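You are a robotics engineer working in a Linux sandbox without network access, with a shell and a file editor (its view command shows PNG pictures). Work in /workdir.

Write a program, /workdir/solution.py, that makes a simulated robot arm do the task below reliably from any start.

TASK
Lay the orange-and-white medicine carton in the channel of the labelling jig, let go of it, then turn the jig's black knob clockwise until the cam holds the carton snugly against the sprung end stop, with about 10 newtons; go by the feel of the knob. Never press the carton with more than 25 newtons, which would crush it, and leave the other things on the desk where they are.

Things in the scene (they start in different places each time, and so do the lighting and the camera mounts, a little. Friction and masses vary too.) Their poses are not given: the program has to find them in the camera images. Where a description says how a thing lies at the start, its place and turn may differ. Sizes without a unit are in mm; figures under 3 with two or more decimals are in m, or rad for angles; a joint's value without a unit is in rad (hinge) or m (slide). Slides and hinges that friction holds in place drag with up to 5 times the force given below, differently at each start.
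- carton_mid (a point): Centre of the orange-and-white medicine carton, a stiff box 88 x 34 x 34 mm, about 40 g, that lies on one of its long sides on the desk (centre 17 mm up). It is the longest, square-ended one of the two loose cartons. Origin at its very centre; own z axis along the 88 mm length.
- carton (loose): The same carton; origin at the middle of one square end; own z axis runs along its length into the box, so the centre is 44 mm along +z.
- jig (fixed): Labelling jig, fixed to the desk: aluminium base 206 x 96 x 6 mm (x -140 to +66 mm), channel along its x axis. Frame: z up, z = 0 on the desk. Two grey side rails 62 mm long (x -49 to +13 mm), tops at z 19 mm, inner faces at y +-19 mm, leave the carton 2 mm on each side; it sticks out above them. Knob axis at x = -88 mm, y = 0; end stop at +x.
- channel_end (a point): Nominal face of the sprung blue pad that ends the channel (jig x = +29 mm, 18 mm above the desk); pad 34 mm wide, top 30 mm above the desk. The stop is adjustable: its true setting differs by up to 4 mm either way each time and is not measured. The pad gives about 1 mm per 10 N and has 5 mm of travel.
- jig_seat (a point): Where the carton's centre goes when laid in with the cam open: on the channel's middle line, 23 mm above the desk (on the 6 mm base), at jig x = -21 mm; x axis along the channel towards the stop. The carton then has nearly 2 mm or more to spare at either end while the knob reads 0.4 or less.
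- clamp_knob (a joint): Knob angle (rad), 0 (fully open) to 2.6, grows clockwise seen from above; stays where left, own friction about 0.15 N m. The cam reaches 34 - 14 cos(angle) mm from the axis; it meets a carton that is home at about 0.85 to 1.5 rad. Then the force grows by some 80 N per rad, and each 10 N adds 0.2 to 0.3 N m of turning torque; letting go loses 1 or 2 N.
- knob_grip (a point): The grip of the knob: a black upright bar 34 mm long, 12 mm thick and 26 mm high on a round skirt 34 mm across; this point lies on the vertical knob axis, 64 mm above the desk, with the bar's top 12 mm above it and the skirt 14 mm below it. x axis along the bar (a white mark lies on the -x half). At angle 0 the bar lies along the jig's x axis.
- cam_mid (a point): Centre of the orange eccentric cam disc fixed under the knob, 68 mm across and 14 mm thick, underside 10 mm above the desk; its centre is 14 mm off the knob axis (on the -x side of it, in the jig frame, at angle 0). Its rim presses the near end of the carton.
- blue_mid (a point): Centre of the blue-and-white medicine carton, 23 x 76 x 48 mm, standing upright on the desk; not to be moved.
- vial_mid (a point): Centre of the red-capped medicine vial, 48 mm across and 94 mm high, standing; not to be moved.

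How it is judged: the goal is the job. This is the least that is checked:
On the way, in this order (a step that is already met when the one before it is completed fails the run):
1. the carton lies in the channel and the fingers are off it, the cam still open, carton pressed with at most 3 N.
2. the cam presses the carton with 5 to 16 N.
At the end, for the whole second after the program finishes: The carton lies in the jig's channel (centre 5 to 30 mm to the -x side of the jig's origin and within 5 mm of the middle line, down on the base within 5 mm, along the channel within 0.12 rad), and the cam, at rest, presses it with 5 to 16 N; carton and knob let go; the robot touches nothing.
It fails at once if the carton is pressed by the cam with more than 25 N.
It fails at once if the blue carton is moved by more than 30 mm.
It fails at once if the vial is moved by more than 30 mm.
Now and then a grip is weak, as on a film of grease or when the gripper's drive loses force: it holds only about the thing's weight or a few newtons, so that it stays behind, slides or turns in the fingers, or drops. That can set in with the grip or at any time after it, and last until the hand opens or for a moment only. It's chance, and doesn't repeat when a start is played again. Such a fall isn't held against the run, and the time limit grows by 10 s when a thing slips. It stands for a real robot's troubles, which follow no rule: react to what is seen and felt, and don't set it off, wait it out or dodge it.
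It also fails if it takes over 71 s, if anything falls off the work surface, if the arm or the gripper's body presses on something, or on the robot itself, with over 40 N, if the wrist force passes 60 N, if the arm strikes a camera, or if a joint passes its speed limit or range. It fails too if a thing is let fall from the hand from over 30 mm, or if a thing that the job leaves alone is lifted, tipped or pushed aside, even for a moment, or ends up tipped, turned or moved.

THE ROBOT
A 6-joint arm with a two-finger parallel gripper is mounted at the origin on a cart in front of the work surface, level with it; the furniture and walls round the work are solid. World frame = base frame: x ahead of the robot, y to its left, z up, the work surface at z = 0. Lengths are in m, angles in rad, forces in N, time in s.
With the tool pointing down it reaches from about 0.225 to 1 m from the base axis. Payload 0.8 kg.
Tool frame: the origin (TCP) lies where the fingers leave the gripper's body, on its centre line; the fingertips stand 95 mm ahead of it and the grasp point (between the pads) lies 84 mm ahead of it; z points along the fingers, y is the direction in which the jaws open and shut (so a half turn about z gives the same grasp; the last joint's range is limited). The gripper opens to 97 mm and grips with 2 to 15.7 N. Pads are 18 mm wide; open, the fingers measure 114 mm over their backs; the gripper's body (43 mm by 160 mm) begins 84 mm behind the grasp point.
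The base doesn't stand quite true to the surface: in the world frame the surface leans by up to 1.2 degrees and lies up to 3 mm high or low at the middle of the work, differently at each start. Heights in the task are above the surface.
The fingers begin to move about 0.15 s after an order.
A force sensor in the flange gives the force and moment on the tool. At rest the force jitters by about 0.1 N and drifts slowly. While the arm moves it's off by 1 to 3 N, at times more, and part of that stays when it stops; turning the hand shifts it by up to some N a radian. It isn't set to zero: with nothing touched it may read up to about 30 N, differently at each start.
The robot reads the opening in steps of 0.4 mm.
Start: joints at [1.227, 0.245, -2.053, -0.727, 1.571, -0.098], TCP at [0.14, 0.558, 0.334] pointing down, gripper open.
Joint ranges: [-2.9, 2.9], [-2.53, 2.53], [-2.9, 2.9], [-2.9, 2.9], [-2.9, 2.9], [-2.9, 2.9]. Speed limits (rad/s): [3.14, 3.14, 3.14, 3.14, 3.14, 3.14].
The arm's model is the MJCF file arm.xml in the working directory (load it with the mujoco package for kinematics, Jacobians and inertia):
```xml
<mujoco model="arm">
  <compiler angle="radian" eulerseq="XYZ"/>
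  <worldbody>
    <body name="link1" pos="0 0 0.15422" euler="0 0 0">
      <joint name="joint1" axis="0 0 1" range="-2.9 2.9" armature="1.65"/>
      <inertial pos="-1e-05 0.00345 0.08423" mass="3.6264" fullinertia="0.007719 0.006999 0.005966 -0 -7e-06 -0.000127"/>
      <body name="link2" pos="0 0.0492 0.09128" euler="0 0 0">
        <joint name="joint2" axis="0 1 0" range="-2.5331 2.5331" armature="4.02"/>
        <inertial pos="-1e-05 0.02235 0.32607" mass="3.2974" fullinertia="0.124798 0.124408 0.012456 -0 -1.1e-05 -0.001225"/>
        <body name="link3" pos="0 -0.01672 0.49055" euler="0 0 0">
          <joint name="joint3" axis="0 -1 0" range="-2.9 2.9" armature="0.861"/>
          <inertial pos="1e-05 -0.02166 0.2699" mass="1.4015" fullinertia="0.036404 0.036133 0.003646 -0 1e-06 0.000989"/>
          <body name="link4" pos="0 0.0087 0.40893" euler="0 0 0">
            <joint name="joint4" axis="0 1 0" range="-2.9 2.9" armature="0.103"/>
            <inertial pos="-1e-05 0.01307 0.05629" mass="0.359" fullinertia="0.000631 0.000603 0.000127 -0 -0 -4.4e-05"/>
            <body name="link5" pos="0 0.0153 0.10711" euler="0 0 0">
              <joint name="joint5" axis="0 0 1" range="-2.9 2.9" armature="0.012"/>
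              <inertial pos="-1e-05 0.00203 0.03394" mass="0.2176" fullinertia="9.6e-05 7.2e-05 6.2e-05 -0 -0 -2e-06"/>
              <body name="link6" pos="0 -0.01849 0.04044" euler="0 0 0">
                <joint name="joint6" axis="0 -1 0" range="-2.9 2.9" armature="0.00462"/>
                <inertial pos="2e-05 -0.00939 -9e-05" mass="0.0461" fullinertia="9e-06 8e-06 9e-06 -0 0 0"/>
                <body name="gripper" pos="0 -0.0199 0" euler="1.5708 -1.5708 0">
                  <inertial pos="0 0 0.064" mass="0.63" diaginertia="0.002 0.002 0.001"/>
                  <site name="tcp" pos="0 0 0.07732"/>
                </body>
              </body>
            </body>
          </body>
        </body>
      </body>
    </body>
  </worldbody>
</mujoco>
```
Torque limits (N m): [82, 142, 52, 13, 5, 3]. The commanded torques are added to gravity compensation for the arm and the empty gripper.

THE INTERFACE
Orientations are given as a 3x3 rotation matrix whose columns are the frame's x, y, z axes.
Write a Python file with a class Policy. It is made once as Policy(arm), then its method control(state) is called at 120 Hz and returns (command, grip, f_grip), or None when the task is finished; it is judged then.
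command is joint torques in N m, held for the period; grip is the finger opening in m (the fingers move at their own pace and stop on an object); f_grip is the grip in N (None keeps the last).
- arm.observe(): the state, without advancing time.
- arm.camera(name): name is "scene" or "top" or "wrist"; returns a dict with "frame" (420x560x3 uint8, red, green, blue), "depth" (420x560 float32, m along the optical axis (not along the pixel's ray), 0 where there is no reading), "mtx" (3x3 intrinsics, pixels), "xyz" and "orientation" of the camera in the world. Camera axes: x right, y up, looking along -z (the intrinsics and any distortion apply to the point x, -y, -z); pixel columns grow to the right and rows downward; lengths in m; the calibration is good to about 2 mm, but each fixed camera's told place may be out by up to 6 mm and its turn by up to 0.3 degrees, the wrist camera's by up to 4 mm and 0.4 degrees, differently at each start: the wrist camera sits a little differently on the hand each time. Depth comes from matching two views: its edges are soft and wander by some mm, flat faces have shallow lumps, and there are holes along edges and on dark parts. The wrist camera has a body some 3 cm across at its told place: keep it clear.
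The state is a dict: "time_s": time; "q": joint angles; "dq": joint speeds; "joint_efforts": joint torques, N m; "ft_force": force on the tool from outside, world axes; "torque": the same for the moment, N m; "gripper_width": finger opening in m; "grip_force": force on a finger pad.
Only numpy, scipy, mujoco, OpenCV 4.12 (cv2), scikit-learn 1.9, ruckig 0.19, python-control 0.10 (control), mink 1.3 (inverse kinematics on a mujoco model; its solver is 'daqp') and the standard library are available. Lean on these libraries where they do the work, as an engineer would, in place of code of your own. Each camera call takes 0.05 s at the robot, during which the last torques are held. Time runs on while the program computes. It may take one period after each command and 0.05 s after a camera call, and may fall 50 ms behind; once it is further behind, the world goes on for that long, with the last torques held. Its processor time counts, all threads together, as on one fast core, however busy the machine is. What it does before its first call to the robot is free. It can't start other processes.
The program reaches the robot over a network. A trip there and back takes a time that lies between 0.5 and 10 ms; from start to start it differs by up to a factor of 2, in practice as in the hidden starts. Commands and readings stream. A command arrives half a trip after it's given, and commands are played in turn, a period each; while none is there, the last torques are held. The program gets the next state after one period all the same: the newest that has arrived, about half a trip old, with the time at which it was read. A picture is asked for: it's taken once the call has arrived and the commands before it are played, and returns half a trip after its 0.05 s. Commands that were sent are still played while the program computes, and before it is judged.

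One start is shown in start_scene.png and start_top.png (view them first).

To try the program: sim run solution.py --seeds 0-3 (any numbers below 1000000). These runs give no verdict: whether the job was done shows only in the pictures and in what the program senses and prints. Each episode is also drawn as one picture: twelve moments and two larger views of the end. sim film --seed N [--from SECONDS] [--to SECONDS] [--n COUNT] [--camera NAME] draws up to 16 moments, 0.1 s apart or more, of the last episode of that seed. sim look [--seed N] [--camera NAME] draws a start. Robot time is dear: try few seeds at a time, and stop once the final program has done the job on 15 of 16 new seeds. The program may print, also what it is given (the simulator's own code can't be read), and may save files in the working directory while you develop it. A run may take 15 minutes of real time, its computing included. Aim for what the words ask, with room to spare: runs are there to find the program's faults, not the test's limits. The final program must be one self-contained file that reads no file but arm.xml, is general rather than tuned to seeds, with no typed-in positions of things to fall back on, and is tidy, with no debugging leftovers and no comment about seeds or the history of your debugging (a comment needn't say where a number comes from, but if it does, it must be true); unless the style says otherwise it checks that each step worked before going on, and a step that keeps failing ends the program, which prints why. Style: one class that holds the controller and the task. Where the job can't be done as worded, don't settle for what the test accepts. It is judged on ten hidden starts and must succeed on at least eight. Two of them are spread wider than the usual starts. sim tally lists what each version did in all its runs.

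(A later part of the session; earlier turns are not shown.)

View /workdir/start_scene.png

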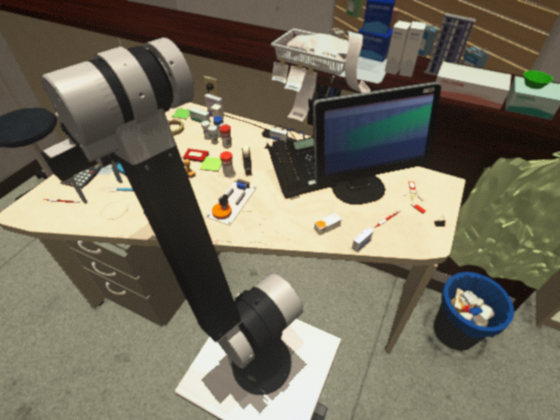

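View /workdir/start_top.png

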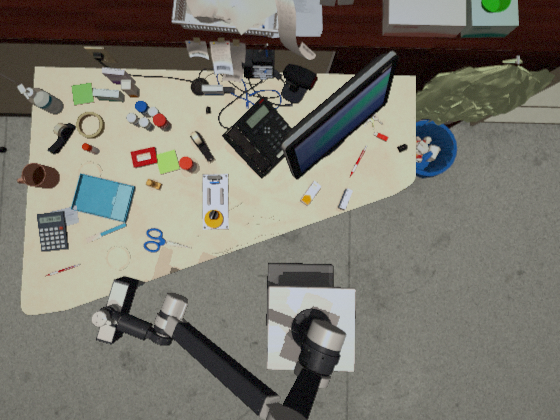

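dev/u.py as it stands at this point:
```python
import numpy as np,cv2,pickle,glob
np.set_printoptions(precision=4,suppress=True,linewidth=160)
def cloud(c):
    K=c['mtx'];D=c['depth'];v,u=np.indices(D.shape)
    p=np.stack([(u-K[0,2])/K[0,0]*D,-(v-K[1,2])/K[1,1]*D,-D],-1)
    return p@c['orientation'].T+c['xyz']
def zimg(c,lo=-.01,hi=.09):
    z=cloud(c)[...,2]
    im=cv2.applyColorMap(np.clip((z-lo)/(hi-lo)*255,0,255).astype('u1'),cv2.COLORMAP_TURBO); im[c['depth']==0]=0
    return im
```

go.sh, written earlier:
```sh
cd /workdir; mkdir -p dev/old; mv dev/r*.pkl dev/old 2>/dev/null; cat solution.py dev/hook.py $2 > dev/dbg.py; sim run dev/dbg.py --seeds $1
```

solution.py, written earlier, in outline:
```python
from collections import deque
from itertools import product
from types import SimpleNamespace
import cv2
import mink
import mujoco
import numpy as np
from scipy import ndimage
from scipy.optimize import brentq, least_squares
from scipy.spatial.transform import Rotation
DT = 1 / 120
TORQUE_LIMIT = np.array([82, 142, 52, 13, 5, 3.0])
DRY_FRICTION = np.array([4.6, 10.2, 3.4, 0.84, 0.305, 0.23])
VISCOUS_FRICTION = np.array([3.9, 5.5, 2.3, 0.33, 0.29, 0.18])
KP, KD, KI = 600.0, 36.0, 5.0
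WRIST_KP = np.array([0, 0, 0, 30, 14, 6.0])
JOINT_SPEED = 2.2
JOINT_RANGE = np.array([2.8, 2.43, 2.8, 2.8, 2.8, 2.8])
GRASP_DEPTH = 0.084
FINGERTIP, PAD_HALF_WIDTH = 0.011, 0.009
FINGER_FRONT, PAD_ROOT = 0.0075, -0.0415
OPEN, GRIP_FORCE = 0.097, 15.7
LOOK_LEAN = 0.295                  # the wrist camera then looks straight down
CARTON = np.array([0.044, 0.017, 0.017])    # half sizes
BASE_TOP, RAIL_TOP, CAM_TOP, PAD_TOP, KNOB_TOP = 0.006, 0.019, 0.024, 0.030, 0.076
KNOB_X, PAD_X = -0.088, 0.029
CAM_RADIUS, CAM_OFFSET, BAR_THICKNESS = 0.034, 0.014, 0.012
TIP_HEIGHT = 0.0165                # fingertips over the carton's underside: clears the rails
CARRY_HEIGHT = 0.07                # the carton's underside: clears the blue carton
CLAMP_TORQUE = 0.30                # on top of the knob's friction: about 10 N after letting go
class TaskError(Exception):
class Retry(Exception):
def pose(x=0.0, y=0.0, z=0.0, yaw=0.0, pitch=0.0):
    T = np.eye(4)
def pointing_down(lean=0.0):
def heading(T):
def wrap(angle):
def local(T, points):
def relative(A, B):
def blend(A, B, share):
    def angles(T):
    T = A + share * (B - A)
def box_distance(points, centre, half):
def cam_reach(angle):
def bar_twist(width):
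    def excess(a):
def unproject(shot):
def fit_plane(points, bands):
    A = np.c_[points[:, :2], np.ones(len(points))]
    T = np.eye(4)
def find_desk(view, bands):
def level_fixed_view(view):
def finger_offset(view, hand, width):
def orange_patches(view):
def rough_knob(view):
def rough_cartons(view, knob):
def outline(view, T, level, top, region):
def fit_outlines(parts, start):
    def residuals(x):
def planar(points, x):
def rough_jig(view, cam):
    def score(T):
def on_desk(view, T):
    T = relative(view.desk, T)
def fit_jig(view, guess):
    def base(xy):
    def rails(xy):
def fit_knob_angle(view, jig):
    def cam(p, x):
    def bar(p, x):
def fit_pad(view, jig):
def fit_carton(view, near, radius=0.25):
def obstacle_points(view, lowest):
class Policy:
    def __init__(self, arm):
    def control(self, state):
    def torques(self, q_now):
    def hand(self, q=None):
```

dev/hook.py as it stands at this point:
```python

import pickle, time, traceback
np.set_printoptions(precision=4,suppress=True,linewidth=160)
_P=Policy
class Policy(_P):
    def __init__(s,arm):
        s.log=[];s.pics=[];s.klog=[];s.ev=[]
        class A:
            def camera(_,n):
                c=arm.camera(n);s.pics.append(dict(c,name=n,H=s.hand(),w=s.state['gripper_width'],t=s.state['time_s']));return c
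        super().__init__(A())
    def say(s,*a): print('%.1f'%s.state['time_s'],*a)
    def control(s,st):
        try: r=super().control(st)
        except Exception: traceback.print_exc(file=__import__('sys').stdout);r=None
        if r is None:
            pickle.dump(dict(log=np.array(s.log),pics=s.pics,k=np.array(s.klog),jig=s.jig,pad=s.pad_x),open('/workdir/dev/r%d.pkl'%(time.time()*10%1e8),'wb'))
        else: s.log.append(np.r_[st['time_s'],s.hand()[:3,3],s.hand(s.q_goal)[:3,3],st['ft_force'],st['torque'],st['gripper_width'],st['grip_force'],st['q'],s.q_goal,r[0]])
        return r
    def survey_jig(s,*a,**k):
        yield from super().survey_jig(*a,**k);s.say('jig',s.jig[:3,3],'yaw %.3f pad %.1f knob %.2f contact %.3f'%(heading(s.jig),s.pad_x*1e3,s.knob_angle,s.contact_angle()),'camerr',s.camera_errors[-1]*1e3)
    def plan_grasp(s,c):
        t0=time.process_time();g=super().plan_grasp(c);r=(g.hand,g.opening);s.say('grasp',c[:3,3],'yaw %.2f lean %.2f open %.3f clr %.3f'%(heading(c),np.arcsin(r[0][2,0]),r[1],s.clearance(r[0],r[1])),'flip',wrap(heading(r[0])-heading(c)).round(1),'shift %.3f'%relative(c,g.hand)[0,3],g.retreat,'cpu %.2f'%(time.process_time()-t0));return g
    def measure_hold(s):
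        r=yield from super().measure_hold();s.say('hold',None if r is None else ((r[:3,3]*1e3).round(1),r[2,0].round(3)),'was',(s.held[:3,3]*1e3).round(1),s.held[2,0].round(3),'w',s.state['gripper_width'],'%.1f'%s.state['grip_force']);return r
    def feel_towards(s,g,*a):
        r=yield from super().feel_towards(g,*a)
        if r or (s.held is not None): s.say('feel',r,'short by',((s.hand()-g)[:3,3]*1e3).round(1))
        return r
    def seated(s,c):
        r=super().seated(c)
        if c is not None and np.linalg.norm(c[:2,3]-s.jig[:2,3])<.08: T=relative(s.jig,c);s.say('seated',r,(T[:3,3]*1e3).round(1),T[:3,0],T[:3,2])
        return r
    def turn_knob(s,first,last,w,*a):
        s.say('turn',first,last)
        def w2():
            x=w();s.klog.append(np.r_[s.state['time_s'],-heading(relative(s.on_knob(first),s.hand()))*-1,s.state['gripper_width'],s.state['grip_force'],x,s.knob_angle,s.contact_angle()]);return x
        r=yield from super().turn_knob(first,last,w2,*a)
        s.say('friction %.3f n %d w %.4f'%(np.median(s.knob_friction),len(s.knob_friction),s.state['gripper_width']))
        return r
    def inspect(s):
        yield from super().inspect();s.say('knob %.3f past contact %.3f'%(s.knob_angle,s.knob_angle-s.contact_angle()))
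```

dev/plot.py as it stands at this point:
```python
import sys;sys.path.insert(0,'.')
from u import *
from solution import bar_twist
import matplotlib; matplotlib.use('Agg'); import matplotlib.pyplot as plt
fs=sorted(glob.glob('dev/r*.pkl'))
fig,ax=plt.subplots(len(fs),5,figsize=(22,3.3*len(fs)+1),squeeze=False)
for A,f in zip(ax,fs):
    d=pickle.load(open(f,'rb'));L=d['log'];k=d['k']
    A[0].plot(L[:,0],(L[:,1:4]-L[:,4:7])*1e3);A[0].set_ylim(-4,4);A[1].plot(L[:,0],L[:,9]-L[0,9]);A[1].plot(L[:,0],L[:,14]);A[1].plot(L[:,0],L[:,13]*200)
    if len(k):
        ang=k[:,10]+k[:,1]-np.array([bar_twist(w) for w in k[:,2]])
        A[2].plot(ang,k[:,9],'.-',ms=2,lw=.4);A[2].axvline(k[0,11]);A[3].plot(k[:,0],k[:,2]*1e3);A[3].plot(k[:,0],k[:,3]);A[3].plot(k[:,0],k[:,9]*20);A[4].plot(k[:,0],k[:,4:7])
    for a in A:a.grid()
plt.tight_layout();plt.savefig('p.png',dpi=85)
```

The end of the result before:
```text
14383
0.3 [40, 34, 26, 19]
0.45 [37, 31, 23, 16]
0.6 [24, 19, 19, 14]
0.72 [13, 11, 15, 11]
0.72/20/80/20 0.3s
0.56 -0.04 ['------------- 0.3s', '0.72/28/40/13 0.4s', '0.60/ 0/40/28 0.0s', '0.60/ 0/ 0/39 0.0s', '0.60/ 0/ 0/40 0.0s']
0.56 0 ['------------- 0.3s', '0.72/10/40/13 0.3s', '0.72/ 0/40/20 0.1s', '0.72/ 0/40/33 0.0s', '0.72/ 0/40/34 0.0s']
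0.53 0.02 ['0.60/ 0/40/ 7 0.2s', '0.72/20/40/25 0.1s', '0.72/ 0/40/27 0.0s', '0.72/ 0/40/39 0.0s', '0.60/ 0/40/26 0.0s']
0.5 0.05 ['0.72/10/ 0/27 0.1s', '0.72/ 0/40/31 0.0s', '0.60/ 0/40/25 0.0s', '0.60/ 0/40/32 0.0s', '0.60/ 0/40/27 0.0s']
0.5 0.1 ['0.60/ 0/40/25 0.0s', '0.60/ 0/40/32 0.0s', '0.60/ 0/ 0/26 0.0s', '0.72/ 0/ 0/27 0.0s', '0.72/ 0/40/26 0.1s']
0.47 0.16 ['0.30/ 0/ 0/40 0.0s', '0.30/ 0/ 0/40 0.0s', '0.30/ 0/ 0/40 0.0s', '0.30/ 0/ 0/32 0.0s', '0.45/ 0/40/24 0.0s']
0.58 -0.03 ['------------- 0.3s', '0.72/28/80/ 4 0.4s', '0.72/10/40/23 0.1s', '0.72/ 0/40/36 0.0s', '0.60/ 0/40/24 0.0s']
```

```bash
cd /workdir; cat > dev/pad.py <<'E'

_Q=Policy
class Policy(_Q):
    def padlook(s):
        yield from s.look_at(s.jig@pose(.04),.225)
        s.pics[-1]['name']='pad'
    def survey_jig(s,c):
        yield from super().survey_jig(c);yield from s.padlook()
    def run(s):
        yield from super().run();yield from s.padlook()
E
python - <<'E'
h=open('/workdir/dev/hook.py').read()
h=h.replace("""        if r is None:
""","""        if r is None:
            s.arm.camera('top');s.arm.camera('scene')
""").replace("'/workdir/dev/r%d.pkl'%(time.time()*10%1e8)","'/workdir/dev/r%d_%d.pkl'%(time.time()%1e7,1e4*s.pics[0]['xyz'][1])")
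open('/workdir/dev/hook.py','w').write(h)
E
cat > dev/ba.py <<'E'
from u import *
rows=[]
for f in sorted(glob.glob('dev/r*.pkl')):
    p=pickle.load(open(f,'rb'))['pics'];w=[c for c in p if c['name']=='wrist'][-1]
    r=lambda c:cv2.resize(c['frame'][130:260,170:390,::-1],None,fx=1.6,fy=1.6)
    rows.append(np.hstack([r(p[0]),r(p[-2]),cv2.resize(w['frame'][40:330,140:420,::-1],(200,208))]))
if len(rows)%2: rows.append(rows[0]*0)
cv2.imwrite('m.png',np.vstack([np.hstack(rows[i:i+2]) for i in range(0,len(rows),2)]))
E
sh dev/go.sh 2,19,33,29 dev/pad.py; python dev/plot.py; python dev/ba.py
```

View /workdir/m.png

```text
seed 2: ran (33.14 s, 0.9 s of it while the program computed)
  peaks (forces smoothed over 0.04 s; joint_speed as a share of its limit): {'wrist_N': 12.07, 'joint_speed': 0.7}
  printed:
    3.0 jig [0.4847 0.3159 0.0027] yaw -0.289 pad 30.4 knob 0.26 contact 1.313 camerr [-2.2649  1.2148  1.0887]
    6.7 grasp [ 0.5347 -0.0157  0.0141] yaw 0.06 lean 0.60 open 0.060 clr 0.035 flip -0.0 shift 0.000 [-0.0399 -0.0023  0.0728] cpu 0.03
    9.9 hold (array([-7.6,  0. , 11.6]), np.float64(0.565)) was [-7.6 -0.  11.3] 0.564 w 0.033745 15.7
    14.1 hold (array([-7.6,  0. , 11.6]), np.float64(0.565)) was [-7.6  0.  11.6] 0.565 w 0.033745 15.7
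    16.4 feel True short by [ 0.4 -0.   1.6]
    18.4 seated True [-18.   -0.4  21.8] [ 1.      0.0002 -0.0009] [ 0.0009 -0.0001  1.    ]
    18.4 knob 0.253 past contact -1.060
    22.7 turn -2.8885691942965943 -1.0287189183162175
    27.4 friction 0.251 n 335 w 0.0131
    30.5 seated True [-12.8  -2.2  21.8] [ 1.     -0.0006 -0.0016] [ 0.0016 -0.0013  1.    ]
    30.5 knob 1.379 past contact 0.066
    Done: carton clamped, knob at 1.38 rad.
seed 19: ran (33.45 s, 1.12 s of it while the program computed)
  peaks (forces smoothed over 0.04 s; joint_speed as a share of its limit): {'wrist_N': 6.7, 'joint_speed': 0.69}
  printed:
    3.0 jig [0.4913 0.2942 0.0037] yaw -0.253 pad 31.2 knob 0.25 contact 1.371 camerr [-0.4983 -1.2594  0.7315]
    6.5 grasp [ 0.5429 -0.0064  0.0169] yaw -0.65 lean 0.73 open 0.060 clr 0.020 flip -0.0 shift -0.028 [-0.0317  0.0243  0.0698] cpu 0.33
    10.0 hold (array([11.4,  0. , 29.1]), np.float64(0.66)) was [12.1 -0.  28.8] 0.659 w 0.033745 15.7
    13.8 hold (array([11.2,  0. , 29. ]), np.float64(0.661)) was [11.4  0.  29.1] 0.66 w 0.033745 15.7
    16.3 feel True short by [ 0.2 -0.   1.1]
    18.2 seated True [-16.5  -0.   21.7] [1.     0.0016 0.0013] [-0.0013  0.0027  1.    ]
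    18.2 knob 0.255 past contact -1.116
    22.5 turn -2.886864724077476 -0.9706483111519213
    27.8 friction 0.318 n 357 w 0.0143
    30.9 seated True [-12.2  -1.8  21.7] [1.     0.007  0.0001] [-0.    -0.002  1.   ]
    30.9 knob 1.439 past contact 0.068
    Done: carton clamped, knob at 1.44 rad.
seed 33: ran (35.45 s, 1.34 s of it while the program computed)
  peaks (forces smoothed over 0.04 s; joint_speed as a share of its limit): {'wrist_N': 5.2, 'joint_speed': 0.69}
  printed:
    3.0 jig [ 0.5026  0.3479 -0.001 ] yaw -0.177 pad 30.0 knob 0.25 contact 1.284 camerr [4.3582 0.8147 1.0988]
    6.7 grasp [ 0.5491 -0.0098  0.0159] yaw -0.64 lean 0.71 open 0.060 clr 0.019 flip 0.0 shift -0.020 [-0.0322  0.0238  0.0714] cpu 0.31
    10.2 hold (array([ 5.2,  0. , 23.8]), np.float64(0.659)) was [ 6.1 -0.  23.5] 0.659 w 0.033745 15.7
    15.6 hold (array([ 5. ,  0. , 23.7]), np.float64(0.66)) was [ 5.2  0.  23.8] 0.659 w 0.033745 15.7
    18.0 feel True short by [0.3 0.  1.1]
    19.9 seated True [-16.8   0.2  21.8] [1.     0.0065 0.0006] [-0.0007  0.0027  1.    ]
    19.9 knob 0.243 past contact -1.041
    24.2 turn -2.8981104461087575 -1.057550680334182
    29.9 friction 0.667 n 326 w 0.0183
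    32.8 seated True [-13.   -1.8  21.9] [0.9999 0.0102 0.0002] [-0.0002  0.0024  1.    ]
    32.8 knob 1.374 past contact 0.090
    Done: carton clamped, knob at 1.37 rad.
seed 29: ran (30.22 s, 0.72 s of it while the program computed)
  peaks (forces smoothed over 0.04 s; joint_speed as a share of its limit): {'wrist_N': 7.38, 'joint_speed': 0.69}
  printed:
    3.0 jig [ 0.4946  0.3476 -0.0018] yaw -0.158 pad 26.4 knob 0.21 contact 0.994 camerr [-1.4209  1.1911 -1.212 ]
    5.6 grasp [0.4794 0.2217 0.0166] yaw 0.52 lean 0.29 open 0.060 clr 0.040 flip 0.0 shift -0.000 [0.     0.     0.0704] cpu 0.01
    8.8 hold (array([-3.4,  0. , 12. ]), np.float64(0.296)) was [-3.7 -0.  12.1] 0.295 w 0.033745 15.7
    11.2 hold (array([-3.5,  0. , 12. ]), np.float64(0.296)) was [-3.4  0.  12. ] 0.296 w 0.033745 15.7
    13.6 feel True short by [0.4 0.5 2. ]
    15.5 seated True [-20.2   0.9  21.8] [ 1.     -0.0019 -0.0006] [0.0006 0.0005 1.    ]
    15.5 knob 0.208 past contact -0.786
    20.1 turn 0.20805972521915383 1.7936691161765812
    24.8 friction 0.703 n 222 w 0.0183
    27.6 seated True [-16.8  -0.8  21.8] [ 0.9994  0.0357 -0.0003] [ 0.0003 -0.0006  1.    ]
    27.6 knob 1.056 past contact 0.062
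    Done: carton clamped, knob at 1.06 rad.
seed 2 drawn, picture: /workdir/pics/film_13_2.png
seed 19 drawn, picture: /workdir/pics/film_13_19.png
seed 29 drawn, picture: /workdir/pics/film_13_29.png
seed 33 drawn, picture: /workdir/pics/film_13_33.png
4 run
```

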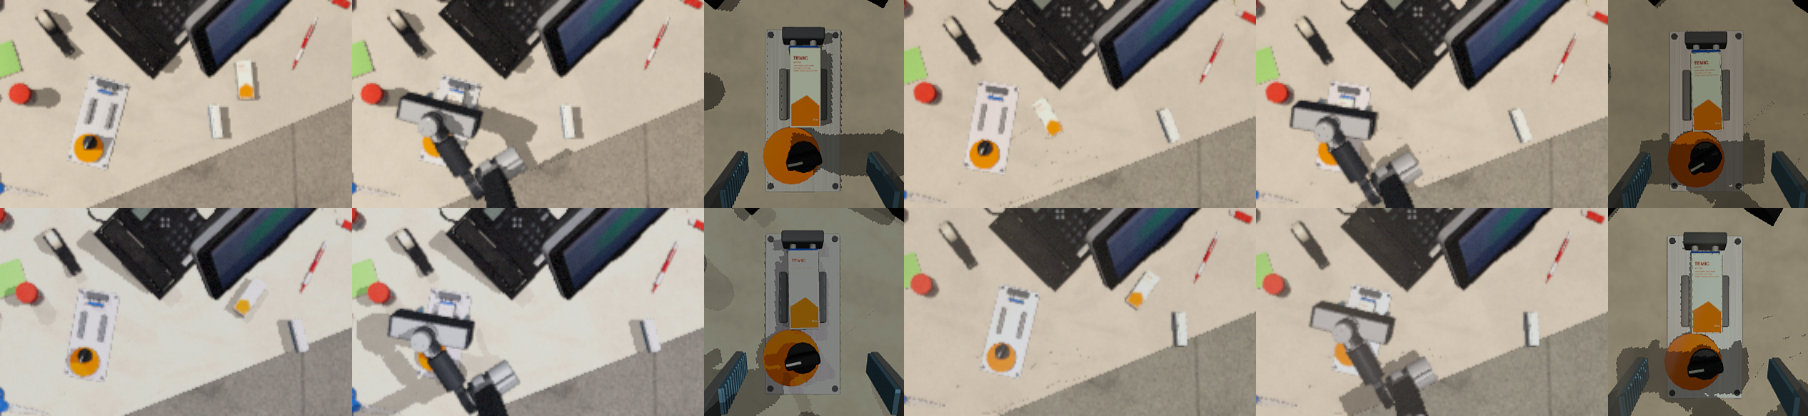

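```bash
cd /workdir; cat > dev/t5.py <<'E'
import sys;sys.path.insert(0,'.')
from u import *
from solution import *
import matplotlib; matplotlib.use('Agg'); import matplotlib.pyplot as plt
fs=sorted(glob.glob('dev/r*.pkl'))
fig,ax=plt.subplots(len(fs),3,figsize=(18,3.5*len(fs)))
for A,f in zip(ax,fs):
    d=pickle.load(open(f,'rb'));J=d['jig'];pads=[c for c in d['pics'] if c['name']=='pad']
    xs=np.arange(.015,.07,.0001);ys=np.arange(-.025,.025,.0002);X,Y=np.meshgrid(xs,ys)
    for j,c in enumerate(pads):
        v=unproject(c);e=finger_offset(v,c['H'],c['w']);eye=c['xyz']-c['H'][:3,:3]@e
        P=np.dstack([X,Y,X*0+.03])@J[:3,:3].T+J[:3,3];p=(P-eye)@c['orientation'];K=c['mtx']
        u=K[0,2]+K[0,0]*p[...,0]/-p[...,2];vv=K[1,2]-K[0,0]*p[...,1]/-p[...,2]
        im=cv2.remap(c['frame'],u.astype('f4'),vv.astype('f4'),cv2.INTER_LINEAR);print(local(J,eye))
        A[j].imshow(np.clip(im/255*2,0,1),extent=[15,70,25,-25]);pr=im[abs(ys)<.004].mean(0);A[2].plot(xs*1e3,pr[:,2]-pr[:,0],'kr'[j]);A[2].plot(xs*1e3,pr[:,0],'kr'[j]+':');A[2].set_xlim(25,65)
    A[2].grid()
plt.tight_layout();plt.savefig('m.png',dpi=90)
E
python dev/t5.py
```

View /workdir/m.png

View /workdir/p.png

```text
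[0.0414 0.0037 0.2241]
[0.0414 0.0037 0.2241]
[ 0.0424 -0.0034  0.226 ]
[ 0.0424 -0.0033  0.2258]
[ 0.0323 -0.0001  0.2265]
[ 0.0324 -0.0001  0.2264]
[0.0426 0.0017 0.2217]
[0.0427 0.0017 0.2214]
```

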